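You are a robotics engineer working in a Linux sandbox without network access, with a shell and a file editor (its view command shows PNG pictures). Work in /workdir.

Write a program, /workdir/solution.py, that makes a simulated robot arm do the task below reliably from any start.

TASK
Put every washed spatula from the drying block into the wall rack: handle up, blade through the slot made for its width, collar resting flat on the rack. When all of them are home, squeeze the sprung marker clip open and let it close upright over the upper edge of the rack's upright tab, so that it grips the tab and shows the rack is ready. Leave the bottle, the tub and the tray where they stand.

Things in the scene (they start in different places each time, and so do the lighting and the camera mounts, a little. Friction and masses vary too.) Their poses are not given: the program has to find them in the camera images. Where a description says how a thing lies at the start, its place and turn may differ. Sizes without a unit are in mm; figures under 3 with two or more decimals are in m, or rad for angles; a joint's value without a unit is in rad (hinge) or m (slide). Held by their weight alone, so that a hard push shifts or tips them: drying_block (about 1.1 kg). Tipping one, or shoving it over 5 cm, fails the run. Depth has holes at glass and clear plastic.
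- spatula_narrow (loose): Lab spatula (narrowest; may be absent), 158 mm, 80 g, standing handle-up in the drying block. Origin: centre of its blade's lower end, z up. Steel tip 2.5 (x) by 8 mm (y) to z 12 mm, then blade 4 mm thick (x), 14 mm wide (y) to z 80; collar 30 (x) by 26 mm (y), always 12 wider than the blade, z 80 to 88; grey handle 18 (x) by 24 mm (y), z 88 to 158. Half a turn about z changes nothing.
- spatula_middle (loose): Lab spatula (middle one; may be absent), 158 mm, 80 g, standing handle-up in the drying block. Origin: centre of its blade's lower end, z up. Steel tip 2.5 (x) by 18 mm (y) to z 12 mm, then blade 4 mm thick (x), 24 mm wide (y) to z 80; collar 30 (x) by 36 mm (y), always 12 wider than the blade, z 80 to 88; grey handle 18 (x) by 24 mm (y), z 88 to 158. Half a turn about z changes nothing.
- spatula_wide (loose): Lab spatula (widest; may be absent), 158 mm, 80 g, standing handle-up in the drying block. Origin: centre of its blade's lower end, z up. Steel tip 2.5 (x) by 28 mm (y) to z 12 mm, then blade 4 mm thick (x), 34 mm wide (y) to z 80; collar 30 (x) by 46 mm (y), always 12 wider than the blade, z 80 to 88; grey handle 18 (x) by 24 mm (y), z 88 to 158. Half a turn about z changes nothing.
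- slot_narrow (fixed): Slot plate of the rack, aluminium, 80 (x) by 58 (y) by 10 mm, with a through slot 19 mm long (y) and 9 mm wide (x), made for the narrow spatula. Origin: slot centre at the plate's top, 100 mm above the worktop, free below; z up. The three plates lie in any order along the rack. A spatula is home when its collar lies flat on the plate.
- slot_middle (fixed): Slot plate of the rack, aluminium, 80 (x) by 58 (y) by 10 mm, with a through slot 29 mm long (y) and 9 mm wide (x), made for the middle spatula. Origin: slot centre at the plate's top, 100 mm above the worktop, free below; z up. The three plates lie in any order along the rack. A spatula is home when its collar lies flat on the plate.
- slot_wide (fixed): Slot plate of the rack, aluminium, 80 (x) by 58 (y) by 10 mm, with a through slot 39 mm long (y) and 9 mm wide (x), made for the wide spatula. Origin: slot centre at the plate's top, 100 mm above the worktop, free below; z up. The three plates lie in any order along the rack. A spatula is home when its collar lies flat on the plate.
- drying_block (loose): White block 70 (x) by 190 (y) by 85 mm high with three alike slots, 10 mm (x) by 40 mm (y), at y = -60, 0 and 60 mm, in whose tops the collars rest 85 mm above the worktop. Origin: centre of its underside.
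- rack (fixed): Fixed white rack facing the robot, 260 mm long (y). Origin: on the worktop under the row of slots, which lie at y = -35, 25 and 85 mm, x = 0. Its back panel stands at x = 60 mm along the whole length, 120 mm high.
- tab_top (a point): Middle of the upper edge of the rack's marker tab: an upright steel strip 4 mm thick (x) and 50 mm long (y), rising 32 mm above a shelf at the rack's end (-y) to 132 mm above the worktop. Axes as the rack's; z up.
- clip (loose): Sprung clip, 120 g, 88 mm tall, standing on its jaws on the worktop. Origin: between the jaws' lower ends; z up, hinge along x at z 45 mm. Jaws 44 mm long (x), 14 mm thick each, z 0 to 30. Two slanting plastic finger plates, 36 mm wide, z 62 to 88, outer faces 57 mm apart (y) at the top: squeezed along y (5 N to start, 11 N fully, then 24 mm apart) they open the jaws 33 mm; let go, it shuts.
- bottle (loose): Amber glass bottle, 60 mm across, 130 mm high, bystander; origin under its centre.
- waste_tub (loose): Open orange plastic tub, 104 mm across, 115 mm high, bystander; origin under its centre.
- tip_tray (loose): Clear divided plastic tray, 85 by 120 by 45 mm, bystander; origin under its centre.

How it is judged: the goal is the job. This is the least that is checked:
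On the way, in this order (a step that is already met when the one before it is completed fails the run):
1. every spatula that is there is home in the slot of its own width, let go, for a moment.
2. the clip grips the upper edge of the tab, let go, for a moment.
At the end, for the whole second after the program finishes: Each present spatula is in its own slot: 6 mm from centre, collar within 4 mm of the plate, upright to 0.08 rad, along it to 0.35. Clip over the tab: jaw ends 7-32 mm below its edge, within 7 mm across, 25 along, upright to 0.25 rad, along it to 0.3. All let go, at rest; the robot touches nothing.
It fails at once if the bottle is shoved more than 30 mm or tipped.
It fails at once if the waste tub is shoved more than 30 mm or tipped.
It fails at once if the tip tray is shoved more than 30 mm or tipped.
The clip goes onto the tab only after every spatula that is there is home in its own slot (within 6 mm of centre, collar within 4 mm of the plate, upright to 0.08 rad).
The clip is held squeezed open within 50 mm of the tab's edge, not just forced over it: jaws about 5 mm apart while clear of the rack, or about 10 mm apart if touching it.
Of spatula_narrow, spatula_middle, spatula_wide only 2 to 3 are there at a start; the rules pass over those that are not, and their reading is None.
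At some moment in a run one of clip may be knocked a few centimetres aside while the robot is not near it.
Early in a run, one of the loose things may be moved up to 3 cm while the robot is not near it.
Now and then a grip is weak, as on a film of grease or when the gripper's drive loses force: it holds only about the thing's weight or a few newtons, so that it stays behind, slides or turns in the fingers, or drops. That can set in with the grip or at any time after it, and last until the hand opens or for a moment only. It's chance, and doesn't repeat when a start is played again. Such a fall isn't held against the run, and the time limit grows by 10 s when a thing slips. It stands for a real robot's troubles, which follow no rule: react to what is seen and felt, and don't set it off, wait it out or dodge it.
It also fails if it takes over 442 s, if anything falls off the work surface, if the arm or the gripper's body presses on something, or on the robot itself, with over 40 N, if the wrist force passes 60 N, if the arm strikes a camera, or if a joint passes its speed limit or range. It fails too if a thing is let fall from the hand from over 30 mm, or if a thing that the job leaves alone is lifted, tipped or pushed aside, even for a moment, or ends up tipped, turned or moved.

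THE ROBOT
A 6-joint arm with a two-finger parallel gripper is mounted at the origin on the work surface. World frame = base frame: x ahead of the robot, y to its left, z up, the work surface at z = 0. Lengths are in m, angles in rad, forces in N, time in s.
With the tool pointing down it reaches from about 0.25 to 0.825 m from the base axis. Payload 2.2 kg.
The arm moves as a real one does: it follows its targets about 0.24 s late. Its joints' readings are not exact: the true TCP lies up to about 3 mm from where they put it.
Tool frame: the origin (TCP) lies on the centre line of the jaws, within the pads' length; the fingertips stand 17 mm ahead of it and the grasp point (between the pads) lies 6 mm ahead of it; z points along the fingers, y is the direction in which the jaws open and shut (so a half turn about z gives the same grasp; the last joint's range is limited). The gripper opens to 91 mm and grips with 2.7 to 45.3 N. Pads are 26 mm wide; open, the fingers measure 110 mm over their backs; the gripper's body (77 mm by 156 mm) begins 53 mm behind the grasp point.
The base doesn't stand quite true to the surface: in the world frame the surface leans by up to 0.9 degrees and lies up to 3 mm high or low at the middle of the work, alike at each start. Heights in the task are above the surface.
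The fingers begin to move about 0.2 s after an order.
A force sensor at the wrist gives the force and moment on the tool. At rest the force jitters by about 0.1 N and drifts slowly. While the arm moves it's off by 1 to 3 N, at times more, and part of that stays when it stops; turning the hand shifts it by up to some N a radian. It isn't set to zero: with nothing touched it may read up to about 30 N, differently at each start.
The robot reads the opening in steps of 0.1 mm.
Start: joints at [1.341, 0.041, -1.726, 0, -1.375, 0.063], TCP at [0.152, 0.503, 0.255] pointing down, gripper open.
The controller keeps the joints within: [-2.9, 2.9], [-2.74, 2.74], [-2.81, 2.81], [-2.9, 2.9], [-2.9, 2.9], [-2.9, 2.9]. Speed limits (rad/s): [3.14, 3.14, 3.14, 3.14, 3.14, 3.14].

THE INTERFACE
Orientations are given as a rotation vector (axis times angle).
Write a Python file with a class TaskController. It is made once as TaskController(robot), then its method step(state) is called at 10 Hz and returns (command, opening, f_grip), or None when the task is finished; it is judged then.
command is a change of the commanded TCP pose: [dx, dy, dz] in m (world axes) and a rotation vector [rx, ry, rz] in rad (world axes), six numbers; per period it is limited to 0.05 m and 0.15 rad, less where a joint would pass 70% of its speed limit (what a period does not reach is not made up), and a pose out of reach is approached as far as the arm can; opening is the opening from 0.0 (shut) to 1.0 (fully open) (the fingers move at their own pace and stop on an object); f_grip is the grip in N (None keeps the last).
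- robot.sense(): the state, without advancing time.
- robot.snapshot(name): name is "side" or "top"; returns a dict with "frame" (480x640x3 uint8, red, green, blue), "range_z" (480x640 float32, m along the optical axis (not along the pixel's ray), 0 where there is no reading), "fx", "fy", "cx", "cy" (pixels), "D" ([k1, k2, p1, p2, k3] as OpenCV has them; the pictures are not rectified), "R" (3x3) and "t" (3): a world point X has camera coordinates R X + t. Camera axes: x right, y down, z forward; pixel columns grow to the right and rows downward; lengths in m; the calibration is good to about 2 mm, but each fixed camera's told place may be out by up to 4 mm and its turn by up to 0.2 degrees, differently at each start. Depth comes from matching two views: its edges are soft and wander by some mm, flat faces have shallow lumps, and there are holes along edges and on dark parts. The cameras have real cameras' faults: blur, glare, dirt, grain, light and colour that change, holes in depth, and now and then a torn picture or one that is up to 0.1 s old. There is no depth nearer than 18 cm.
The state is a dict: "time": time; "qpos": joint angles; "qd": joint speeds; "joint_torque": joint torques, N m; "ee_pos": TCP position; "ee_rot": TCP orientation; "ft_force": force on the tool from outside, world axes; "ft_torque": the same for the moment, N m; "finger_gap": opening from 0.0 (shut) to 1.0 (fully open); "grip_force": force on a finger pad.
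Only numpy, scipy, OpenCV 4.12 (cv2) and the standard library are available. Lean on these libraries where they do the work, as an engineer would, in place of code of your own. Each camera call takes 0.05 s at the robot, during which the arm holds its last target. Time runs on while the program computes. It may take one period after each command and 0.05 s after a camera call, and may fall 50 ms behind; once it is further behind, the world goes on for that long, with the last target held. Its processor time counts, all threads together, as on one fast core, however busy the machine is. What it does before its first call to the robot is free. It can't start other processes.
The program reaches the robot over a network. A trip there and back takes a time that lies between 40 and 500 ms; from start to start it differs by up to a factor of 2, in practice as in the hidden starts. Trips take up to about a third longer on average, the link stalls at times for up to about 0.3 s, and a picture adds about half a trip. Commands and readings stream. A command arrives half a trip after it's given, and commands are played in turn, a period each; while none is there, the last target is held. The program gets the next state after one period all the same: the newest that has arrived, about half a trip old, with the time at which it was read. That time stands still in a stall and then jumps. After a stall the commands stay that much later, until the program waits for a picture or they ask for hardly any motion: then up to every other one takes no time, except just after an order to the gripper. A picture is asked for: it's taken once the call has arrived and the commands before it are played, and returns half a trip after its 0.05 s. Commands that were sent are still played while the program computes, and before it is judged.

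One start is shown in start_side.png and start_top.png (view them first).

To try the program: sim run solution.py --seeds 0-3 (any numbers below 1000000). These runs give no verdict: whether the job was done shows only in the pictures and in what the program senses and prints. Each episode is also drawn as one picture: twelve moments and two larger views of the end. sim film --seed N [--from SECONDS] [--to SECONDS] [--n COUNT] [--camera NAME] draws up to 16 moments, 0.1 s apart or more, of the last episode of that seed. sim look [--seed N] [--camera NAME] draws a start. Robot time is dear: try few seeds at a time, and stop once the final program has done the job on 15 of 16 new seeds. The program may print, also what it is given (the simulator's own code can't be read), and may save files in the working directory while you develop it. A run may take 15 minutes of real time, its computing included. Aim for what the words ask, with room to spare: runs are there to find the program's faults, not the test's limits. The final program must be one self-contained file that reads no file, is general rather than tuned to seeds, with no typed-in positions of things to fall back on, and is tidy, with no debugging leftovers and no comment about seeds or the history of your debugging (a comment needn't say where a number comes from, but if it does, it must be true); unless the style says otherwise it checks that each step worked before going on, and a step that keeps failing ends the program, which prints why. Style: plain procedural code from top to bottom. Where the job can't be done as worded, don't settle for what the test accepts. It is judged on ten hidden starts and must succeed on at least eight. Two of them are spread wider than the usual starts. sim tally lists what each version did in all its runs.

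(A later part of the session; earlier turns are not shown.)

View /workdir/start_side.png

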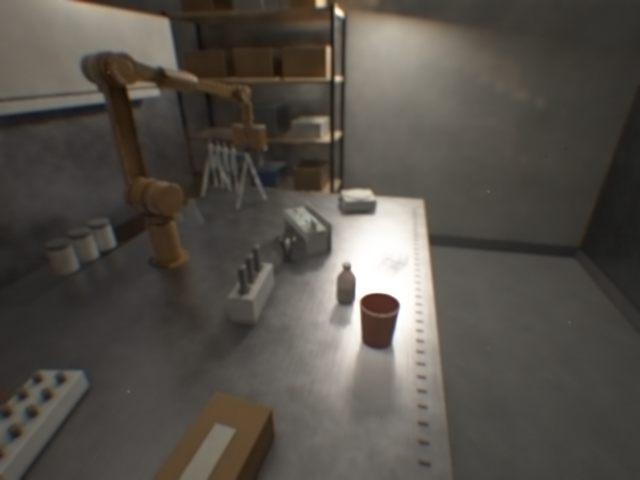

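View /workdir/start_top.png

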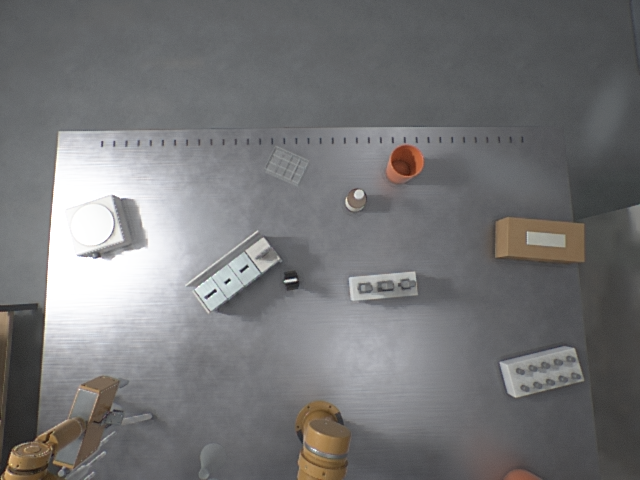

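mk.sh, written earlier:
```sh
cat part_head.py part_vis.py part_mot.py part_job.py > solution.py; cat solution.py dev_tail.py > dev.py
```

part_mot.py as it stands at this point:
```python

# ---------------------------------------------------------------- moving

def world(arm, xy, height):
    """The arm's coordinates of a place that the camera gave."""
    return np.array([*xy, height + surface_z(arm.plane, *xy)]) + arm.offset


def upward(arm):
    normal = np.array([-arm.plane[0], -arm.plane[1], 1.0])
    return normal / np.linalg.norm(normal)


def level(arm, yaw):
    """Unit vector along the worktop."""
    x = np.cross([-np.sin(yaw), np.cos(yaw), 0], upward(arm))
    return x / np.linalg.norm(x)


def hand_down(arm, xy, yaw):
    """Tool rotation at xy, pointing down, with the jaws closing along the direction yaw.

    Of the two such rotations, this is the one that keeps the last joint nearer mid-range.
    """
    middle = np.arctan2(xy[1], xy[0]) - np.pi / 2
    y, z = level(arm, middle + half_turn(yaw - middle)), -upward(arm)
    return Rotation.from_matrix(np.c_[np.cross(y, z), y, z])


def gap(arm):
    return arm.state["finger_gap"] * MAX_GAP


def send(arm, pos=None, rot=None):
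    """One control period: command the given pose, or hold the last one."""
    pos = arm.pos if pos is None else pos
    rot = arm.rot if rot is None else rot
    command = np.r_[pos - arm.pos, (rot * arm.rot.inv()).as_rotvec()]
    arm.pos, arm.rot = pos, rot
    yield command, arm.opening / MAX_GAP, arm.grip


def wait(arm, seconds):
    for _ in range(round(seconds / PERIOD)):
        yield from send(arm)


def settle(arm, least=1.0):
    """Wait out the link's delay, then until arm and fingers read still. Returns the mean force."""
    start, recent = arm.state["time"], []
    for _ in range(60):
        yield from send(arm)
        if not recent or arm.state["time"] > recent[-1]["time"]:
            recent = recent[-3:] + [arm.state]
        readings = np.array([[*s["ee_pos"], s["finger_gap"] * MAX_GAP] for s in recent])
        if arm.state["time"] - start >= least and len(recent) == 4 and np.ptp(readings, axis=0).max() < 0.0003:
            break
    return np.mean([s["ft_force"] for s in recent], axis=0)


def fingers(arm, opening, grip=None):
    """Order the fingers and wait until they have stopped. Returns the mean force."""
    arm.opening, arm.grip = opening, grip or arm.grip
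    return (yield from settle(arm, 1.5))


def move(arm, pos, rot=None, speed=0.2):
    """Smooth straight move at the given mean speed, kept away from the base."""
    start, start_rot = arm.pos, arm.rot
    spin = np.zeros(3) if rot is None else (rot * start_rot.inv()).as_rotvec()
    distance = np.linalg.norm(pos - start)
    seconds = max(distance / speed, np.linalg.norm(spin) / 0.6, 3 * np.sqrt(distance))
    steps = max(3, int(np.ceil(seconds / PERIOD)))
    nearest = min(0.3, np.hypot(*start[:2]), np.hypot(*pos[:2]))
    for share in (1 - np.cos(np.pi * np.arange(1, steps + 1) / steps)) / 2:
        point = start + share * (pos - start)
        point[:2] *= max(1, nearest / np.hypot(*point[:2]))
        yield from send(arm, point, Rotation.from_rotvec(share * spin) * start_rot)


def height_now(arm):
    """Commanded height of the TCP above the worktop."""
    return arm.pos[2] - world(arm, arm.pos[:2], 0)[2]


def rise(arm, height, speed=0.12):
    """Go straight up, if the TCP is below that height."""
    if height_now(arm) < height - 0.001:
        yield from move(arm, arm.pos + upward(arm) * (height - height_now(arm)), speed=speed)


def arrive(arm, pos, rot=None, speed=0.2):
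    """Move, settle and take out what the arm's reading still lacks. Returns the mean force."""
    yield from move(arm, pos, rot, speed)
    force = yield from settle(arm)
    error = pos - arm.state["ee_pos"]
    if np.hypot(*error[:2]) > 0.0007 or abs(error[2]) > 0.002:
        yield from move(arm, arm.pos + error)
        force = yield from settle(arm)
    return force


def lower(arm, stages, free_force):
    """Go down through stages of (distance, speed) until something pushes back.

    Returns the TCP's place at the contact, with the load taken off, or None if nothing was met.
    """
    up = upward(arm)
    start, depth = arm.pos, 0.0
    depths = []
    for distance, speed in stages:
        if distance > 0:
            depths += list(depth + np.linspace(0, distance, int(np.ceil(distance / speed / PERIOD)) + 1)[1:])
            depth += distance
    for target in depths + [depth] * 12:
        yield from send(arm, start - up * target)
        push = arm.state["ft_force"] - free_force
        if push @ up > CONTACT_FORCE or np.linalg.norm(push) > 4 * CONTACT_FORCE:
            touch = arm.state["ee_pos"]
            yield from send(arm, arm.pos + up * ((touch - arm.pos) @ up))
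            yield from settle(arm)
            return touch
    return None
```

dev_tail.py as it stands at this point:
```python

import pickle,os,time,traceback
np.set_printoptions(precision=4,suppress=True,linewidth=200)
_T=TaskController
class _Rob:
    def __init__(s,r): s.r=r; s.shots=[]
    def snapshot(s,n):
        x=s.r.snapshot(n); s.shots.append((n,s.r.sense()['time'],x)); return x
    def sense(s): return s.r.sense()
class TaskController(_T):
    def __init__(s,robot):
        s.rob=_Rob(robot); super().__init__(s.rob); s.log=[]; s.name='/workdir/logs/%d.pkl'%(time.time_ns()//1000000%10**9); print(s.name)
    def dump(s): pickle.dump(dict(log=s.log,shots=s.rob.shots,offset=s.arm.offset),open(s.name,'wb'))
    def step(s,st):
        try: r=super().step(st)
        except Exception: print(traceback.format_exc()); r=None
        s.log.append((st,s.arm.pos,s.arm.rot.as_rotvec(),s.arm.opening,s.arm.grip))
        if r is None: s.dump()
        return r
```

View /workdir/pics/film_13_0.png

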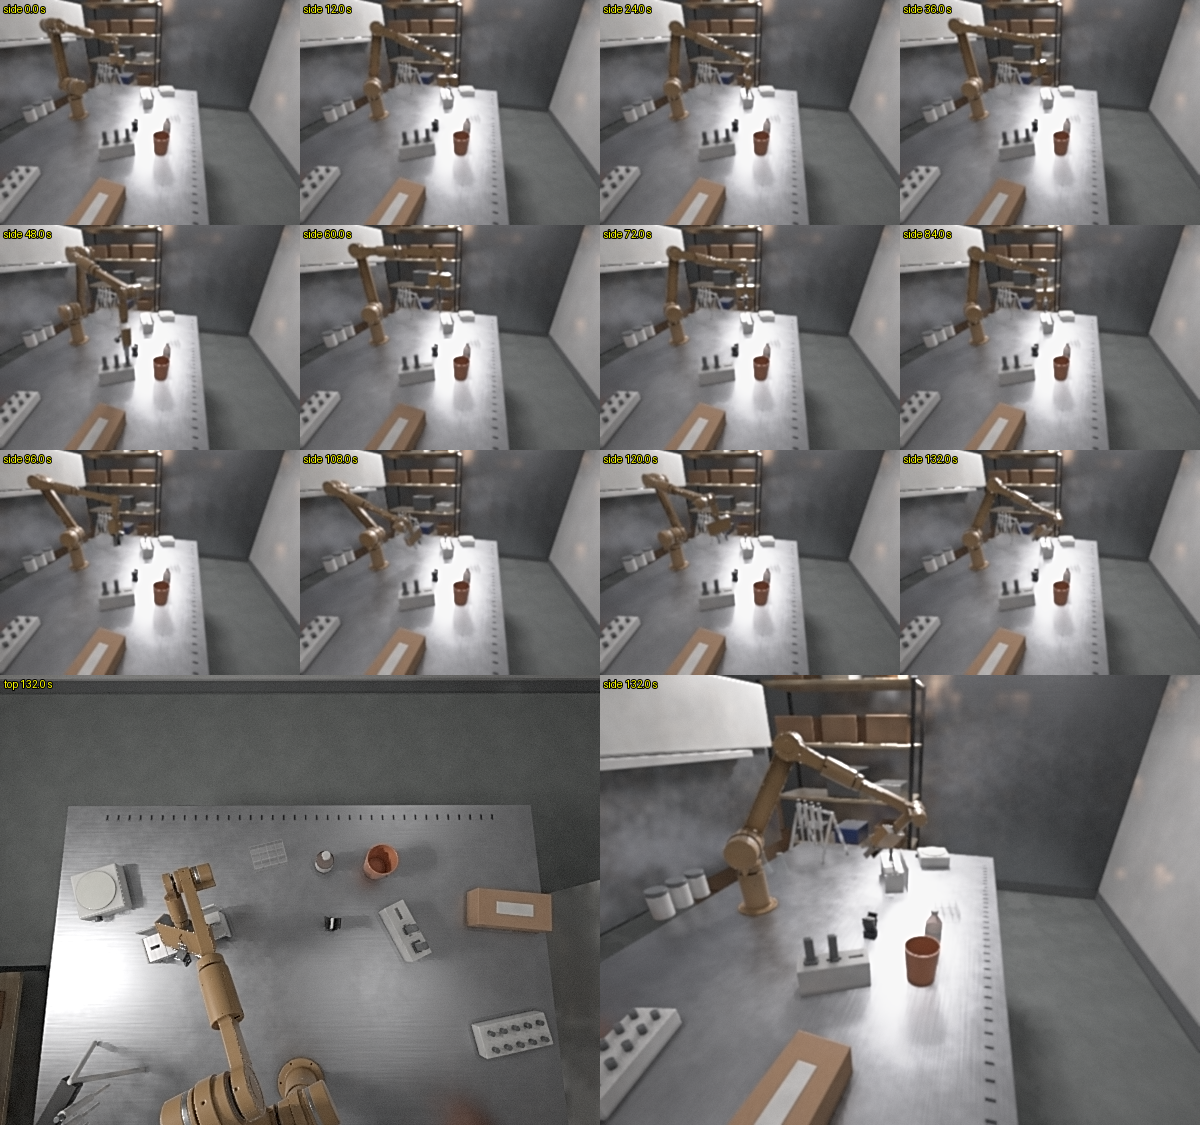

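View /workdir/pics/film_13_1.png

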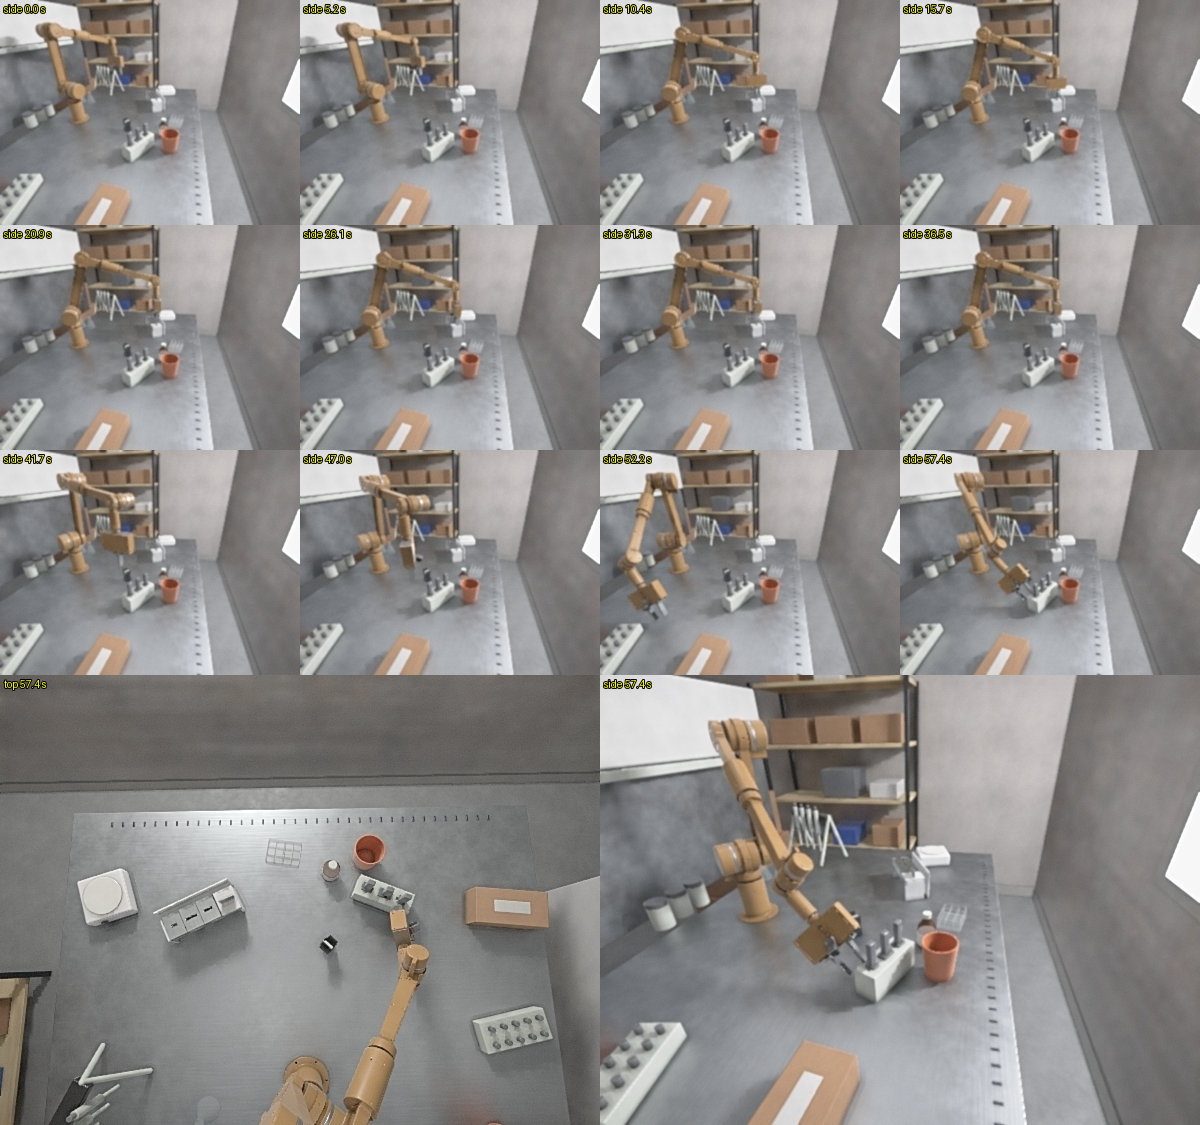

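```bash
cd /workdir; python3 - <<'E'
s=open('part_mot.py').read()
a=s.index('def hand_down');b=s.index('def gap')
s=s[:a]+'''def facing(pos):
    """The turn about the base axis that points the arm at pos."""
    return Rotation.from_euler("z", np.arctan2(pos[1], pos[0]))


def wrist_turn(pos, rot):
    """About the last joint's angle, for a hand that points down."""
    y = (facing(pos).inv() * rot).apply([0, 1, 0])
    return np.arctan2(-y[0], -y[1])


def hand_down(arm, xy, yaw):
    """Tool rotation at xy, pointing down, with the jaws closing along the direction yaw.

    Of the two such rotations, this is the nearer one that leaves the last joint well in range.
    """
    y, z = level(arm, yaw), -upward(arm)
    options = [Rotation.from_matrix(np.c_[np.cross(side * y, z), side * y, z]) for side in (1, -1)]
    options = [rot for rot in options if abs(wrist_turn(xy, rot)) < 2.4]
    return min(options, key=lambda rot: abs(wrist_turn(xy, rot) - wrist_turn(arm.pos, arm.rot)))


'''+s[b:]
a=s.index('def move(');b=s.index('def height_now')
s=s[:a]+'''def move(arm, pos, rot=None, speed=0.2):
    """Smooth straight move at the given mean speed, kept away from the base.

    The hand turns the short way as seen from the arm, so the last joint stays in range.
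    """
    start, rot = arm.pos, arm.rot if rot is None else rot
    start_rot = facing(start).inv() * arm.rot
    spin = (facing(pos).inv() * rot * start_rot.inv()).as_rotvec()
    distance = np.linalg.norm(pos - start)
    angle = max(np.linalg.norm(spin), (rot * arm.rot.inv()).magnitude())
    seconds = max(distance / speed, angle / 0.6, 3 * np.sqrt(distance))
    steps = max(3, int(np.ceil(seconds / PERIOD)))
    nearest = min(0.3, np.hypot(*start[:2]), np.hypot(*pos[:2]))
    for share in (1 - np.cos(np.pi * np.arange(1, steps + 1) / steps)) / 2:
        point = start + share * (pos - start)
        point[:2] *= max(1, nearest / np.hypot(*point[:2]))
        yield from send(arm, point, facing(point) * Rotation.from_rotvec(share * spin) * start_rot)


'''+s[b:]
s=s.replace('''    if np.hypot(*error[:2]) > 0.0007''','''    twist = (arm.rot * Rotation.from_rotvec(arm.state["ee_rot"]).inv()).magnitude()
    if np.linalg.norm(error) > 0.015 or twist > 0.05:
        raise Failure("the arm did not reach its target")
    if np.hypot(*error[:2]) > 0.0007''')
open('part_mot.py','w').write(s)
s=open('dev_tail.py').read()
s=s.replace("if r is None: s.dump()","if r is None or len(s.log)%100==0: s.dump()").replace("s.shots.append((n,s.r.sense()['time'],x));","s.shots.append((n,s.r.sense()['time'])); pickle.dump(x,open(s.name+'.%d'%(len(s.shots)-1),'wb'));").replace("print(s.name)","print(s.name); s.rob.name=s.name").replace("//1000000%10**9","//1000%10**11")
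open('dev_tail.py','w').write(s)
E
sh mk.sh; time sim run dev.py --seeds 0-2
```

```text
seed 0: ran (227.34 s, 1.52 s of it while the program computed)
  peaks (forces smoothed over 0.04 s; joint_speed as a share of its limit): {'wrist_N': 29.57, 'joint_speed': 0.29}
  printed:
    /workdir/logs/24973593448.pkl
    offset [-5.2871 -3.1822  0.6097]
    39.825 home [] waiting [1, 0, 2] [[0.81, 1.46, 0.97], [1.43, 0.96, 0.51], [0.51, 0.76, 1.48]]
    grip 0.01795486202365309 [ 0.0271  0.0913 -0.6307]
    depth 0 0 0.013259397540026082 [-0.2157 -0.0679 -0.1028] 68.3417
    depth 0 4 0.0009669353977952619 [-0.3625 -1.0592 12.3378] 73.8333
    depth 0 -4 0.08061670892293002 [-1.6479 -1.5403 16.6456] 87.225
    94.6417 home [2] waiting [1, 0] [[1.26, 2.21, 1.46], [2.16, 1.43, 0.75], [0.51, 0.76, 1.48]]
    grip 0.01795486202365309 [ 0.0335  0.0256 -0.5513]
    depth 0 0 0.013092609196385802 [-0.2311 -1.0114 21.4095] 122.7167
    depth 0 4 0.001210250527790817 [ 0.4865  0.077  11.6531] 129.425
    depth 0 -4 0.08096684156953383 [-1.6123 -1.5779 13.109 ] 142.5167
    150.3333 home [1, 2] waiting [0] [[1.26, 2.21, 1.46], [2.86, 1.9, 1.02], [0.51, 0.76, 1.48]]
    grip 0.01781236311870346 [-1.0029  1.9157  1.0332]
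    depth 0 0 0.08006644347753138 [-0.5182 -8.8546 12.8951] 182.1167
    189.4583 home [0, 1, 2] waiting [] [[1.26, 2.21, 1.46], [2.86, 1.9, 1.02], [0.51, 0.76, 1.48]]
    clip 0.024794809461235218 [ 0.3825  2.8284 29.4364] 206.65
    clip 0.02465231055628559
    touch None 0.024367312746386337 218.2083
    Done: the spatulas are home and the clip is on the tab.
seed 1: ran (197.63 s, 1.43 s of it while the program computed)
  peaks (forces smoothed over 0.04 s; joint_speed as a share of its limit): {'wrist_N': 29.16, 'joint_speed': 0.29}
  printed:
    /workdir/logs/24973637310.pkl
    offset [ 1.2959 -6.1493 -0.677 ]
    41.1 home [] waiting [0, 2, 1] [[1.33, 0.91, 0.45], [0.6, 0.81, 1.24], [0.91, 1.36, 0.73]]
    grip 0.01781236311870346 [ 0.1746  0.0237 -0.0265]
    depth 0 0 0.08173958538428529 [-1.9387 -1.4075 13.5072] 74.6167
    81.8167 home [2] waiting [0, 1] [[2.01, 1.36, 0.7], [0.6, 0.81, 1.24], [1.36, 2.04, 1.08]]
    grip 0.01781236311870346 [ 0.1837 -0.0656 -0.4954]
    depth 0 0 0.08129955664037931 [-1.8059 -1.0654 14.9007] 114.8
    121.5 home [1, 2] waiting [0] [[2.69, 1.79, 0.92], [0.6, 0.81, 1.24], [1.36, 2.04, 1.08]]
    grip 0.01781236311870346 [-0.0657  0.0982 -0.6265]
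    depth 0 0 0.0821845000289432 [-1.4629 -1.1397 14.4868] 155.0083
    162.225 home [0, 1, 2] waiting [] [[2.69, 1.79, 0.92], [0.6, 0.81, 1.24], [1.36, 2.04, 1.08]]
    clip 0.024937308366184845 [-1.8179  1.6798 26.5209] 177.925
    clip 0.024937308366184845
    touch None 0.02465231055628559 188.15
    Done: the spatulas are home and the clip is on the tab.
seed 2: ran (195.96 s, 1.4 s of it while the program computed)
  peaks (forces smoothed over 0.04 s; joint_speed as a share of its limit): {'wrist_N': 35.46, 'joint_speed': 0.29}
  printed:
    /workdir/logs/24973780359.pkl
    offset [-5.9453 -1.1933 -4.1296]
    42.9333 home [] waiting [2, 0, 1] [[0.79, 1.03, 1.33], [1.34, 0.99, 0.72], [1.03, 1.39, 1.05]]
    grip 0.01781236311870346 [0.1749 0.058  0.5815]
    depth 0 0 0.07948643490629473 [-3.1361 -2.0339 17.6019] 75.1917
    82.0083 home [2] waiting [0, 1] [[0.79, 1.03, 1.33], [2.05, 1.52, 1.07], [1.56, 2.09, 1.59]]
    grip 0.01781236311870346 [0.0339 0.0376 0.3216]
    depth 0 0 0.0792856837732012 [-2.4397 -0.5989 17.6505] 113.9083
    120.5167 home [1, 2] waiting [0] [[0.79, 1.03, 1.33], [2.78, 2.06, 1.45], [1.56, 2.09, 1.59]]
    grip 0.01781236311870346 [0.2593 0.0291 0.5369]
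    depth 0 0 0.07936355319173935 [-1.7619 -3.0285 18.8846] 153.2083
    160.2667 home [0, 1, 2] waiting [] [[0.79, 1.03, 1.33], [2.78, 2.06, 1.45], [1.56, 2.09, 1.59]]
    clip 0.02536480508103373 [-2.3906  5.3196 35.1606] 175.975
    clip 0.025079807271134475
    touch None 0.024367312746386337 186.9917
    Done: the spatulas are home and the clip is on the tab.
seed 0 drawn, picture: /workdir/pics/film_16_0.png
seed 1 drawn, picture: /workdir/pics/film_16_1.png
seed 2 drawn, picture: /workdir/pics/film_16_2.png
3 run

real	2m6.005s
user	0m0.025s
sys	0m0.008s
```

View /workdir/pics/film_16_0.png

```bash
cd /workdir; cat > lg.py <<'E'
import pickle,numpy as np,sys
np.set_printoptions(precision=1,suppress=True,linewidth=200,floatmode='fixed')
D=pickle.load(open(sys.argv[1],'rb'));t0,t1,k=float(sys.argv[2]),float(sys.argv[3]),int(sys.argv[4])
for i,(s,p,r,g,f) in enumerate(D['log']):
  if i%k==0 and t0<s['time']<t1: print('%.2f'%s['time'],p*1000,(s['ee_pos']-p)*1000,s['ft_force'],s['ft_torque']*100,g,f,'%.1f %.1f'%(s['finger_gap']*91,s['grip_force']))
E
python3 lg.py logs/24973780359.pkl 172 189 2; python3 lg.py logs/24973593448.pkl 64 70 1; sim film --seed 2 --from 173 --to 192 --n 8 --camera side
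```

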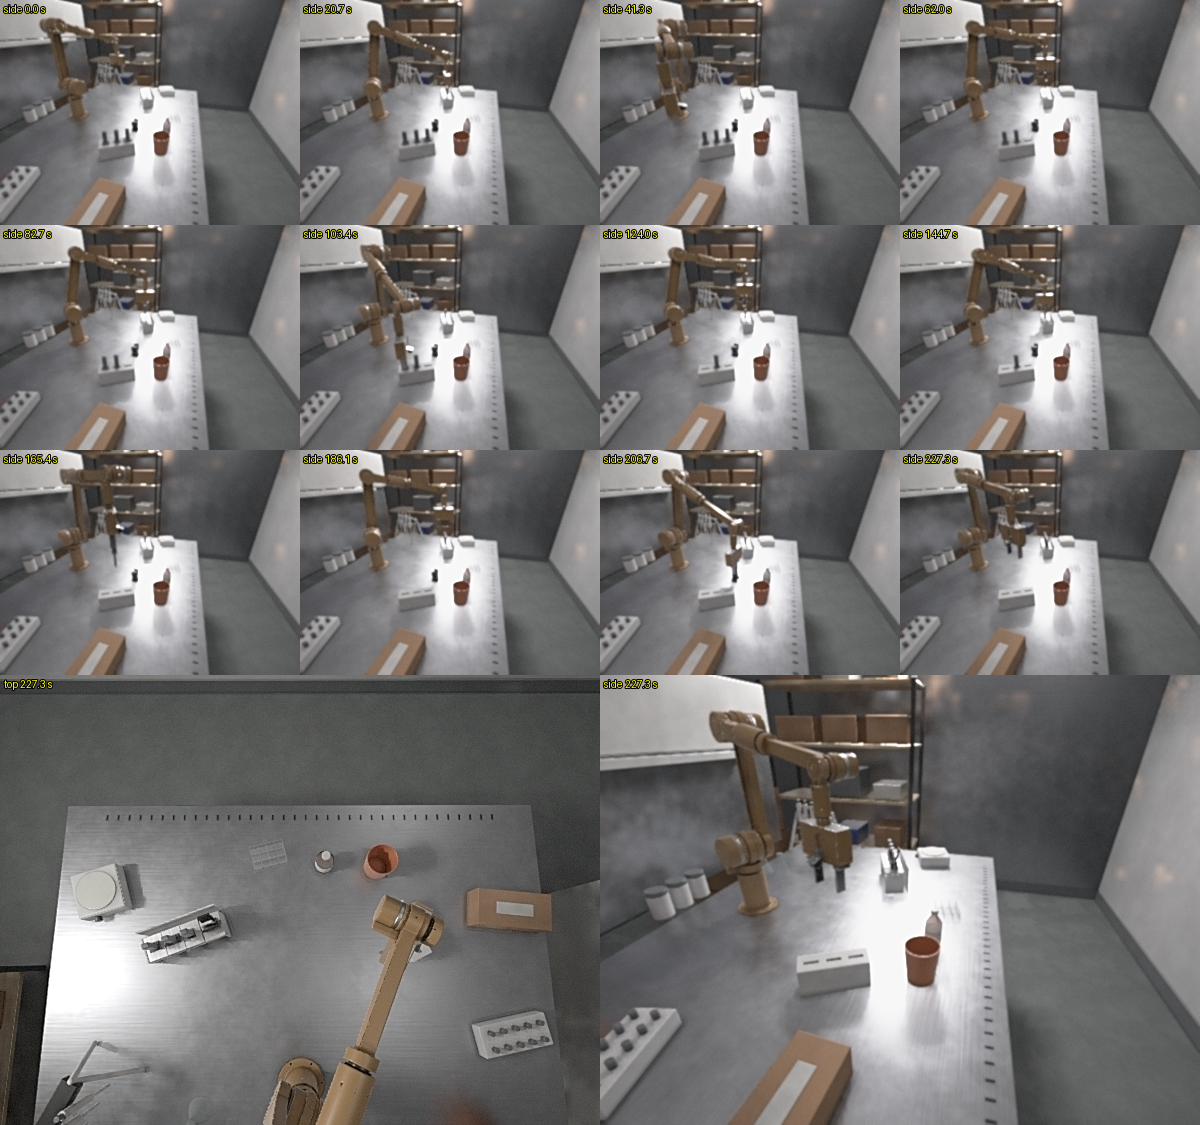

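```text
172.10 [ 404.7 -162.9   99.2] [ 0.2  0.5 10.4] [-0.7 -2.6 -9.3] [15.8  2.1 -1.6] 0.082 20.0 81.9 0.0
172.25 [ 404.7 -162.9   96.9] [ 0.2  0.5 11.0] [-0.5 -2.7 -9.1] [15.2  2.4 -2.8] 0.082 20.0 81.9 0.0
172.48 [ 404.7 -162.9   94.5] [ 0.2  0.5 10.6] [-0.6 -3.0 -9.0] [16.4  3.0 -2.4] 0.082 20.0 81.9 0.0
172.70 [ 404.7 -162.9   92.2] [ 0.2  0.5 10.4] [-0.6 -2.7 -9.3] [15.5  1.9 -1.4] 0.082 20.0 81.9 0.0
172.89 [ 404.7 -162.9   89.9] [ 0.2  0.5 10.5] [-0.8 -2.6 -9.2] [16.2  2.4 -2.5] 0.082 20.0 81.9 0.0
173.10 [ 404.7 -162.9   87.5] [ 0.2  0.5 10.4] [-0.7 -2.8 -9.5] [15.6  3.0 -1.0] 0.082 20.0 81.9 0.0
173.28 [ 404.7 -162.9   87.5] [0.2 0.6 8.4] [-0.8 -2.7 -8.8] [15.7  1.9 -2.3] 0.082 20.0 81.9 0.0
173.49 [ 404.7 -162.9   87.5] [0.2 0.6 5.8] [-0.7 -2.6 -9.4] [16.8  2.4 -1.8] 0.082 20.0 81.9 0.0
173.66 [ 404.7 -162.9   87.5] [0.2 0.6 3.9] [-0.6 -2.6 -9.2] [15.9  3.4 -2.3] 0.082 20.0 81.9 0.0
173.88 [ 404.7 -162.9   87.5] [0.2 0.6 1.5] [-0.7 -2.4 -9.4] [16.4  2.4 -2.0] 0.082 20.0 81.9 0.0
174.09 [ 404.7 -162.9   87.5] [0.1 0.4 0.9] [-0.5 -2.8 -9.2] [15.9  2.7 -1.3] 0.082 20.0 81.9 0.0
174.23 [ 404.7 -162.9   87.5] [0.1 0.4 0.9] [-0.6 -2.7 -9.2] [15.2  0.8 -2.3] 0.082 20.0 81.9 0.0
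174.48 [ 404.7 -162.9   87.5] [0.1 0.4 0.8] [-0.6 -2.6 -9.2] [15.9  2.7 -2.7] 0.0 30.0 81.9 0.0
174.69 [ 404.7 -162.9   87.5] [0.1 0.4 0.8] [-0.6 -2.7 -9.2] [15.8  2.9 -1.8] 0.0 30.0 81.9 0.0
174.89 [ 404.7 -162.9   87.5] [0.1 0.4 0.8] [-0.6 -2.6 -9.3] [15.2  2.7 -1.8] 0.0 30.0 81.9 0.0
175.07 [ 404.7 -162.9   87.5] [0.1 0.4 0.8] [-0.6 -2.7 -9.2] [15.6  2.7 -1.2] 0.0 30.0 81.9 0.0
175.28 [ 404.7 -162.9   87.5] [0.1 0.4 0.8] [-0.6 -2.7 -9.1] [15.6  2.2 -2.2] 0.0 30.0 65.5 0.0
175.48 [ 404.7 -162.9   87.5] [0.6 0.2 1.3] [-0.8 -2.3  8.7] [13.7  3.8 -1.8] 0.0 30.0 42.7 8.7
175.69 [ 404.7 -162.9   87.5] [0.7 0.3 1.6] [-3.2  2.8 26.0] [132.3  53.3  -1.1] 0.0 30.0 25.4 30.9
175.88 [ 404.7 -162.9   87.5] [0.8 0.3 1.6] [-3.1  2.5 25.8] [131.1  51.8  -0.2] 0.0 30.0 25.4 30.9
176.09 [ 404.7 -162.9   94.7] [ 0.7  0.2 -5.6] [-3.1  2.6 25.8] [133.5  52.8  -1.3] 0.0 30.0 25.4 30.9
176.22 [ 404.8 -162.8  115.3] [  0.7   0.1 -26.2] [-3.1  2.5 25.8] [131.1  52.1  -0.8] 0.0 30.0 25.4 30.9
176.49 [ 404.9 -162.6  146.2] [  0.6  -0.1 -57.1] [-3.1  2.6 25.9] [132.0  51.3  -1.6] 0.0 30.0 25.4 30.9
176.70 [ 404.9 -162.3  182.5] [  0.5  -0.3 -93.4] [-2.8  2.4 20.6] [134.6  47.6  -0.4] 0.0 30.0 25.4 30.7
176.88 [ 405.0 -162.1  218.9] [  -2.3    0.2 -128.2] [ -0.8  -3.3 -10.9] [13.2 -0.8 -1.4] 0.0 30.0 25.1 28.5
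177.07 [ 405.1 -161.9  249.7] [  -4.0    0.5 -142.9] [ -0.9  -3.2 -10.6] [14.1  2.7 -1.3] 0.0 30.0 25.1 28.6
177.28 [ 405.2 -161.8  270.3] [  -1.0   -0.6 -129.4] [ -0.5  -2.8 -10.3] [15.7  3.1 -1.9] 0.0 30.0 25.1 28.6
177.46 [ 405.2 -161.7  277.5] [  -0.8   -0.8 -106.6] [ -0.4  -3.4 -11.0] [15.0  2.0 -2.0] 0.0 30.0 25.1 28.6
177.66 [ 406.3 -157.6  277.5] [ -1.6  -5.1 -70.7] [ -1.2  -2.6 -11.0] [15.4  1.8 -2.0] 0.0 30.0 25.1 28.6
177.88 [ 409.4 -145.3  277.4] [ -4.7 -17.4 -35.0] [ -1.7  -2.7 -11.1] [15.8  3.0 -1.5] 0.0 30.0 25.1 28.6
178.09 [ 414.5 -125.5  277.3] [ -9.5 -37.3 -11.3] [ -0.9  -3.5 -10.6] [12.8  3.9 -2.0] 0.0 30.0 25.1 28.6
178.29 [421.2 -99.2 277.1] [-15.9 -62.4  -1.5] [ -0.6  -2.6 -10.5] [13.6  2.5 -2.5] 0.0 30.0 25.1 28.6
178.48 [429.2 -67.7 276.9] [-23.0 -89.6   0.7] [ -0.8  -3.3 -10.4] [13.2  3.5 -3.6] 0.0 30.0 25.1 28.6
178.68 [438.2 -32.6 276.6] [ -28.4 -113.6    2.3] [ -1.4  -2.2 -10.2] [12.3  5.2 -1.7] 0.0 30.0 25.1 28.6
178.85 [447.7   4.4 276.4] [ -33.1 -135.9    3.8] [ -0.2  -2.3 -10.7] [11.8  5.0 -3.1] 0.0 30.0 25.1 28.6
179.08 [457.1  41.4 276.1] [ -34.7 -144.4    4.6] [-0.6 -2.2 -9.9] [12.3  7.4 -2.8] 0.0 30.0 25.1 28.6
179.28 [466.1  76.5 275.9] [ -37.6 -150.4    4.8] [ -0.7  -1.6 -10.5] [11.9  8.9 -2.8] 0.0 30.0 25.1 28.6
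179.45 [474.2 108.0 275.7] [ -40.1 -152.3    3.4] [ -0.0  -1.7 -10.9] [ 9.3  9.9 -3.4] 0.0 30.0 25.1 28.6
179.67 [480.9 134.3 275.5] [ -37.6 -139.5    3.5] [ -0.6  -2.9 -10.5] [ 9.0 11.5 -2.5] 0.0 30.0 25.1 28.6
179.89 [486.0 154.1 275.3] [ -32.8 -118.5    3.4] [  1.3  -3.2 -11.1] [ 7.0 11.4 -3.1] 0.0 30.0 25.1 28.6
180.07 [489.1 166.4 275.2] [-27.7 -98.7   3.4] [ -0.6  -2.7 -10.9] [ 5.7 13.0 -2.7] 0.0 30.0 25.1 28.6
180.25 [490.2 170.6 275.2] [-21.6 -74.7   3.3] [ -0.0  -0.7 -11.4] [ 2.8 14.5 -3.7] 0.0 30.0 25.1 28.6
180.47 [490.2 170.6 267.1] [-13.7 -43.6  11.2] [ -1.3  -1.5 -10.8] [ 1.4 13.5 -3.5] 0.0 30.0 25.1 28.6
180.68 [490.2 170.6 248.9] [ -7.9 -22.1  29.1] [-0.6 -2.1 -9.7] [ 0.6 13.3 -3.9] 0.0 30.0 25.1 28.6
180.88 [490.2 170.6 234.3] [-2.8 -7.8 42.4] [ -0.3  -2.2 -10.9] [-0.8 12.0 -2.3] 0.0 30.0 25.1 28.6
181.08 [490.2 170.6 232.2] [-0.5 -1.5 43.4] [ -0.1  -2.1 -10.4] [-1.1 13.5 -2.7] 0.0 30.0 25.1 28.6
181.22 [490.2 170.6 232.2] [ 1.4  0.2 41.6] [ -0.1  -2.3 -10.3] [-3.9 15.3 -3.6] 0.0 30.0 25.1 28.6
181.48 [490.2 170.6 232.2] [ 1.6  0.9 22.4] [  0.3  -2.1 -10.5] [-3.2 14.5 -3.0] 0.0 30.0 25.1 28.6
181.68 [490.2 170.6 232.2] [0.3 0.5 7.0] [ -0.3  -2.0 -10.7] [-3.3 13.6 -2.7] 0.0 30.0 25.1 28.6
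181.85 [490.2 170.6 232.2] [0.2 0.5 2.4] [ -0.2  -1.7 -10.3] [-2.7 14.1 -1.9] 0.0 30.0 25.1 28.6
182.09 [490.2 170.6 232.2] [0.2 0.5 1.2] [ -0.1  -2.0 -10.3] [-3.7 13.1 -2.3] 0.0 30.0 25.1 28.6
182.21 [490.2 170.6 232.2] [0.1 0.5 1.0] [ -0.1  -1.8 -10.5] [-3.6 12.8 -3.3] 0.0 30.0 25.1 28.6
182.48 [490.2 170.6 231.0] [0.1 0.5 2.0] [ -0.1  -1.8 -10.4] [-2.2 12.3 -3.0] 0.0 30.0 25.1 28.6
182.67 [490.2 170.6 228.7] [0.1 0.5 4.4] [ -0.2  -1.8 -10.3] [-3.6 13.3 -2.0] 0.0 30.0 25.1 28.6
182.86 [490.2 170.5 226.3] [0.1 0.5 6.7] [ -0.1  -1.9 -10.4] [-3.1 13.3 -3.5] 0.0 30.0 25.1 28.6
183.05 [490.2 170.5 223.9] [0.1 0.5 9.1] [ -0.2  -1.8 -10.3] [-3.8 14.2 -1.7] 0.0 30.0 25.1 28.6
183.27 [490.2 170.5 221.6] [ 0.2  0.6 10.5] [ -0.3  -1.9 -10.4] [-2.8 13.0 -3.1] 0.0 30.0 25.1 28.6
183.49 [490.2 170.5 219.2] [ 0.1  0.5 10.5] [ -0.4  -1.8 -10.3] [-3.4 12.5 -3.9] 0.0 30.0 25.1 28.6
183.65 [490.2 170.5 216.9] [ 0.1  0.5 11.0] [  0.0  -1.7 -10.4] [-3.5 13.2 -2.0] 0.0 30.0 25.1 28.6
183.87 [490.1 170.5 214.5] [ 0.1  0.6 10.8] [ -0.3  -1.9 -10.2] [-3.1 13.6 -2.5] 0.0 30.0 25.1 28.6
184.05 [490.1 170.5 212.1] [ 0.1  0.6 11.0] [  0.1  -2.1 -10.2] [-3.0 14.1 -2.7] 0.0 30.0 25.1 28.6
184.23 [490.1 170.4 209.8] [ 0.1  0.6 11.2] [ -0.4  -2.1 -10.3] [-3.4 13.1 -1.9] 0.0 30.0 25.1 28.6
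184.48 [490.1 170.4 207.4] [ 0.1  0.6 10.6] [ -0.3  -1.9 -10.3] [-2.5 12.6 -1.8] 0.0 30.0 25.1 28.6
184.61 [490.1 170.4 205.0] [ 0.1  0.6 11.5] [ -0.1  -1.8 -10.4] [-2.3 13.6 -2.1] 0.0 30.0 25.1 28.6
184.88 [490.1 170.4 202.7] [ 0.1  0.6 10.7] [ -0.2  -1.7 -10.4] [-3.3 12.6 -2.4] 0.0 30.0 25.1 28.6
185.09 [490.1 170.4 200.3] [ 0.1  0.6 10.5] [ -0.0  -1.7 -10.7] [-2.2 13.1 -2.0] 0.0 30.0 25.1 28.6
185.29 [490.1 170.4 197.9] [ 0.1  0.6 10.5] [ -0.1  -1.9 -10.4] [-2.0 13.7 -3.5] 0.0 30.0 25.1 28.6
185.48 [490.1 170.4 195.6] [ 0.1  0.6 10.6] [ -0.3  -1.7 -10.5] [-0.0 11.8 -2.3] 0.0 30.0 25.1 28.5
185.68 [490.1 170.3 193.2] [ 0.4  0.5 10.8] [  0.4  -1.6 -10.3] [ 4.5 -2.3 -1.5] 0.0 30.0 25.1 28.4
185.89 [490.1 170.3 193.2] [0.6 0.6 8.6] [ 1.2 -1.2 -9.6] [ 15.4 -24.5  -1.8] 0.0 30.0 25.1 28.3
186.08 [490.1 170.3 193.2] [0.8 0.7 6.5] [ 2.5 -0.3 -9.0] [ 28.6 -49.9  -1.0] 0.0 30.0 24.9 28.2
186.28 [490.1 170.3 193.2] [0.5 0.6 4.0] [ 1.9 -0.9 -9.6] [ 21.9 -42.3  -1.2] 0.0 30.0 24.7 28.5
186.49 [490.1 170.3 193.2] [0.1 0.4 1.6] [ 2.3 -0.5 -8.9] [ 28.9 -55.8  -1.7] 0.0 30.0 24.4 28.7
186.70 [490.1 170.3 193.2] [0.2 0.5 1.0] [ 2.7 -0.5 -8.7] [ 30.4 -55.0  -0.8] 0.0 30.0 24.4 28.7
186.89 [490.1 170.3 193.2] [0.2 0.5 1.0] [ 2.9 -0.3 -8.7] [ 31.5 -58.4  -0.0] 0.0 30.0 24.4 28.7
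187.10 [490.1 170.3 193.2] [0.2 0.5 0.9] [ 3.0 -0.3 -8.7] [ 32.7 -61.4  -1.0] 0.082 30.0 24.4 28.7
187.30 [490.1 170.3 193.2] [0.2 0.5 0.9] [ 3.2 -0.3 -8.6] [ 34.5 -63.2  -0.6] 0.082 30.0 24.4 28.6
187.45 [490.1 170.3 193.2] [0.2 0.5 0.9] [ 3.2 -0.2 -8.5] [ 33.1 -65.5  -0.3] 0.082 30.0 24.4 28.6
187.69 [490.1 170.3 193.2] [0.2 0.4 0.9] [ 2.7 -0.5 -8.8] [ 23.3 -41.5  -0.9] 0.082 30.0 24.7 22.7
187.88 [490.1 170.3 193.2] [-0.6  0.1 -0.2] [  1.8  -0.9 -10.4] [ 17.2 -28.5  -0.8] 0.082 30.0 41.9 4.6
188.08 [490.1 170.3 193.2] [-0.8  0.0 -0.4] [-0.0 -1.7 -9.3] [-2.3 14.7 -3.0] 0.082 30.0 63.8 0.0
188.26 [490.1 170.3 193.2] [-0.8  0.0 -0.4] [ 0.0 -1.8 -9.2] [-2.6 14.1 -2.6] 0.082 30.0 80.5 0.0
188.50 [490.1 170.3 193.2] [-0.8  0.0 -0.4] [-0.0 -1.7 -9.1] [-4.0 14.5 -2.6] 0.082 30.0 81.9 0.0
188.70 [490.1 170.4 195.4] [-0.8  0.0 -2.6] [-0.1 -1.8 -9.2] [-3.1 13.9 -1.5] 0.082 30.0 81.9 0.0
188.90 [490.1 170.5 211.7] [ -0.8  -0.1 -18.9] [-0.0 -1.8 -9.2] [-3.0 13.5 -2.2] 0.082 30.0 81.9 0.0
64.04 [451.0 401.3 218.9] [0.2 0.3 5.4] [  4.1   1.7 -11.2] [ 2.8 -4.6  1.6] 0.0 20.0 18.0 19.9
64.14 [451.0 401.3 218.3] [0.2 0.3 5.4] [  4.0   1.8 -11.3] [ 2.2 -4.0  0.9] 0.0 20.0 18.0 19.9
64.22 [451.0 401.3 217.7] [0.2 0.3 5.5] [  4.1   1.6 -11.2] [ 1.7 -4.8  1.4] 0.0 20.0 18.0 19.9
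64.33 [451.0 401.3 217.1] [0.2 0.3 5.4] [  3.8   1.4 -11.0] [ 2.9 -4.3  0.4] 0.0 20.0 18.0 19.9
64.43 [451.0 401.2 216.5] [0.2 0.3 5.4] [  4.2   1.6 -11.0] [ 3.0 -5.0  1.0] 0.0 20.0 18.0 19.9
64.53 [451.0 401.2 215.9] [0.2 0.3 5.4] [  4.0   1.6 -11.0] [ 3.0 -3.6  0.9] 0.0 20.0 18.0 19.9
64.64 [451.0 401.2 215.3] [0.2 0.3 5.4] [  4.1   1.5 -11.1] [ 1.8 -3.6  0.8] 0.0 20.0 18.0 19.9
64.72 [451.0 401.2 214.7] [0.2 0.3 5.5] [  4.1   1.6 -11.2] [ 1.3 -4.7  1.1] 0.0 20.0 18.0 19.9
64.85 [451.0 401.2 214.1] [0.2 0.3 5.3] [  4.3   1.6 -11.2] [ 2.3 -3.8  1.7] 0.0 20.0 18.0 19.9
64.92 [451.0 401.2 213.5] [0.2 0.3 5.5] [  4.0   1.6 -11.3] [ 2.0 -4.2  1.2] 0.0 20.0 18.0 19.9
65.04 [451.0 401.2 212.9] [0.2 0.3 5.4] [  4.1   1.5 -11.3] [ 1.4 -3.1  1.3] 0.0 20.0 18.0 19.9
65.13 [451.0 401.2 212.3] [0.2 0.3 5.4] [  4.0   1.4 -11.3] [ 2.5 -4.0  0.1] 0.0 20.0 18.0 19.9
65.18 [451.0 401.2 211.7] [0.2 0.3 5.7] [  4.0   1.5 -11.2] [ 2.1 -5.1  0.1] 0.0 20.0 18.0 19.9
65.33 [451.0 401.2 211.1] [0.2 0.3 5.4] [  4.1   1.4 -11.1] [ 2.5 -4.5  1.6] 0.0 20.0 18.0 19.9
65.44 [451.0 401.2 210.5] [0.2 0.3 5.4] [  4.2   1.5 -11.6] [ 1.2 -4.3  2.1] 0.0 20.0 18.0 19.9
65.54 [451.0 401.2 209.9] [0.2 0.3 5.4] [  4.3   1.5 -11.1] [ 1.4 -3.6  1.4] 0.0 20.0 18.0 19.9
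65.57 [451.0 401.2 209.4] [0.2 0.3 5.8] [  4.1   1.5 -11.1] [ 2.1 -4.0  1.3] 0.0 20.0 18.0 19.9
65.57 [451.0 401.2 208.8] [0.2 0.3 6.4] [  4.1   1.5 -11.1] [ 2.1 -4.0  1.3] 0.0 20.0 18.0 19.9
65.84 [451.0 401.2 208.2] [0.2 0.3 5.4] [  4.2   1.5 -11.1] [ 2.3 -3.8  0.6] 0.0 20.0 18.0 19.9
65.93 [451.0 401.2 207.6] [0.2 0.3 5.4] [  4.0   1.6 -11.2] [ 2.1 -3.9  1.5] 0.0 20.0 18.0 19.9
66.02 [451.0 401.2 207.0] [0.2 0.3 5.6] [  4.2   1.4 -11.3] [ 2.0 -4.1 -0.1] 0.0 20.0 18.0 19.9
66.13 [451.0 401.2 205.0] [0.2 0.3 7.0] [  4.1   1.6 -11.5] [ 1.8 -4.5  0.6] 0.0 20.0 18.0 19.9
66.21 [451.0 401.2 203.0] [0.2 0.3 8.6] [  3.9   1.2 -11.4] [ 1.5 -4.3  1.9] 0.0 20.0 18.0 19.9
66.33 [451.0 401.2 201.1] [ 0.3  0.3 10.0] [  4.1   1.4 -10.1] [-0.3 -2.9  1.5] 0.0 20.0 18.0 19.9
66.39 [450.9 401.2 199.1] [ 0.3  0.4 11.8] [ 4.0  1.3 -9.3] [-4.1  2.0  1.2] 0.0 20.0 18.0 19.9
66.53 [451.0 401.2 210.7] [ 0.5  0.5 -0.0] [ 3.8  0.7 -6.6] [-11.1   8.7   3.6] 0.0 20.0 18.0 19.9
66.62 [451.0 401.2 210.7] [ 0.5  0.5 -0.2] [ 3.8  0.4 -4.5] [-19.0  14.7   3.0] 0.0 20.0 18.0 19.9
66.70 [451.0 401.2 210.7] [ 0.6  0.6 -0.6] [  4.4   0.4 -10.0] [-13.5  -8.8   1.0] 0.0 20.0 18.0 19.9
66.81 [451.0 401.2 210.7] [-0.2  0.0 -3.6] [  4.5   1.0 -11.6] [-20.6 -12.3   0.9] 0.0 20.0 18.0 19.9
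66.89 [451.0 401.2 210.7] [-0.2 -0.0 -5.0] [  4.5   1.0 -11.0] [-18.6 -11.4   1.8] 0.0 20.0 18.0 19.9
67.03 [451.0 401.2 210.7] [-0.0  0.1 -6.8] [  4.6   0.4 -11.1] [-26.2 -14.6   0.6] 0.0 20.0 18.0 19.9
67.12 [451.0 401.2 210.7] [-0.0  0.1 -8.4] [  4.8   0.5 -11.5] [-26.7 -16.0   0.7] 0.0 20.0 18.0 19.9
67.23 [451.0 401.2 210.7] [-0.1  0.1 -8.6] [  4.5   0.6 -11.4] [-24.3 -14.6   1.6] 0.0 20.0 18.0 19.9
67.32 [451.0 401.2 210.7] [-0.8 -0.5 -8.5] [  4.0   1.4 -11.4] [ 5.4 -3.1  1.7] 0.0 20.0 18.0 19.9
67.42 [451.0 401.2 210.7] [-1.2 -0.8 -7.7] [  6.1   2.2 -12.0] [ 22.0 -57.2   3.6] 0.0 20.0 17.8 19.9
67.54 [451.0 401.2 210.7] [-1.1 -0.6 -4.0] [  3.8   1.5 -11.7] [ 2.7 -4.0  1.5] 0.0 20.0 17.8 19.9
67.63 [451.0 401.2 210.7] [-0.7 -0.3 -2.1] [  4.3   1.1 -11.5] [-13.4  -9.6   0.4] 0.0 20.0 17.8 19.9
67.75 [451.0 401.2 210.7] [-0.5 -0.1 -0.7] [  4.4   0.3 -11.6] [-27.7 -12.4   1.7] 0.0 20.0 17.8 19.9
67.83 [451.0 401.2 210.7] [-0.4  0.0 -0.2] [  4.7   0.3 -11.7] [-31.9 -14.4   1.9] 0.0 20.0 17.8 19.9
67.90 [451.0 401.2 210.7] [-0.3  0.1  0.1] [  4.5   0.4 -11.8] [-32.8 -14.7   2.2] 0.0 20.0 17.8 19.9
68.03 [451.0 401.2 210.7] [-0.1  0.4  0.6] [  3.9   1.4 -11.3] [ 2.8 -0.2  0.7] 0.0 20.0 17.8 19.9
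68.14 [451.0 401.2 210.7] [0.0 0.5 0.9] [  3.9   1.6 -11.5] [ 3.1 -2.4  1.5] 0.0 20.0 17.8 19.9
68.23 [451.0 401.2 210.7] [0.0 0.5 0.9] [  4.1   1.4 -11.4] [ 1.2 -5.1  2.0] 0.0 20.0 17.8 19.9
68.34 [451.0 401.2 212.6] [ 0.0  0.5 -1.0] [  4.0   1.5 -11.5] [ 2.7 -2.8  1.0] 0.0 20.0 17.8 19.9
68.42 [451.0 401.3 217.4] [-0.0  0.5 -5.8] [  4.0   1.6 -11.6] [ 1.4 -3.6  1.0] 0.0 20.0 17.8 19.9
68.49 [451.1 401.3 223.4] [ -0.0   0.5 -11.8] [  4.0   1.5 -11.4] [ 2.3 -3.5  1.2] 0.0 20.0 17.8 19.9
68.65 [451.1 401.3 228.2] [ -0.1   0.4 -16.6] [  4.0   1.4 -11.4] [ 2.2 -3.2  0.6] 0.0 20.0 17.8 19.9
68.74 [451.1 401.3 230.0] [ -0.1   0.4 -18.4] [  4.1   1.5 -11.5] [ 3.2 -3.3  1.2] 0.0 20.0 17.8 19.9
68.84 [450.8 402.3 230.0] [  0.2  -0.6 -18.4] [  4.0   1.5 -11.5] [ 2.8 -3.2  0.4] 0.0 20.0 17.8 19.9
68.93 [450.2 404.3 230.0] [  0.8  -2.5 -18.4] [  4.1   1.4 -11.5] [ 1.9 -4.1  1.3] 0.0 20.0 17.8 19.9
69.04 [449.9 405.3 230.0] [  1.0  -3.7 -16.9] [  3.7   1.7 -11.9] [ 2.1 -3.3  1.8] 0.0 20.0 17.8 19.9
69.15 [449.9 405.3 230.0] [  1.1  -3.5 -12.8] [  4.3   1.5 -11.5] [ 2.3 -3.0  1.9] 0.0 20.0 17.8 19.9
69.21 [449.9 405.3 230.0] [  1.2  -3.5 -10.1] [  4.1   1.2 -11.5] [ 2.2 -3.9  0.8] 0.0 20.0 17.8 19.9
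69.32 [449.9 405.3 230.0] [ 1.3 -3.3 -5.0] [  3.9   1.4 -11.7] [ 2.5 -3.5  1.7] 0.0 20.0 17.8 19.9
69.43 [449.9 405.3 230.0] [ 1.4 -3.3 -1.3] [  4.3   1.7 -11.6] [ 2.7 -3.6  1.5] 0.0 20.0 17.8 19.9
69.52 [449.9 405.3 230.0] [ 1.2 -2.8 -0.1] [  4.2   1.6 -11.7] [ 1.6 -3.6  1.1] 0.0 20.0 17.8 19.9
69.62 [449.9 405.3 230.0] [ 0.7 -1.6  1.1] [  4.2   1.5 -11.7] [ 1.1 -1.6  0.8] 0.0 20.0 17.8 19.9
69.73 [449.9 405.3 230.0] [ 0.3 -0.4  2.0] [  4.1   1.3 -11.5] [ 2.3 -4.0  1.5] 0.0 20.0 17.8 19.9
69.85 [449.9 405.3 230.0] [0.1 0.2 2.5] [  4.1   1.5 -11.6] [ 2.3 -3.2  0.4] 0.0 20.0 17.8 19.9
69.94 [449.9 405.3 230.0] [0.0 0.4 2.6] [  4.3   1.6 -11.5] [ 2.8 -2.9  1.2] 0.0 20.0 17.8 19.9
picture: /workdir/pics/part_0_2.png
```

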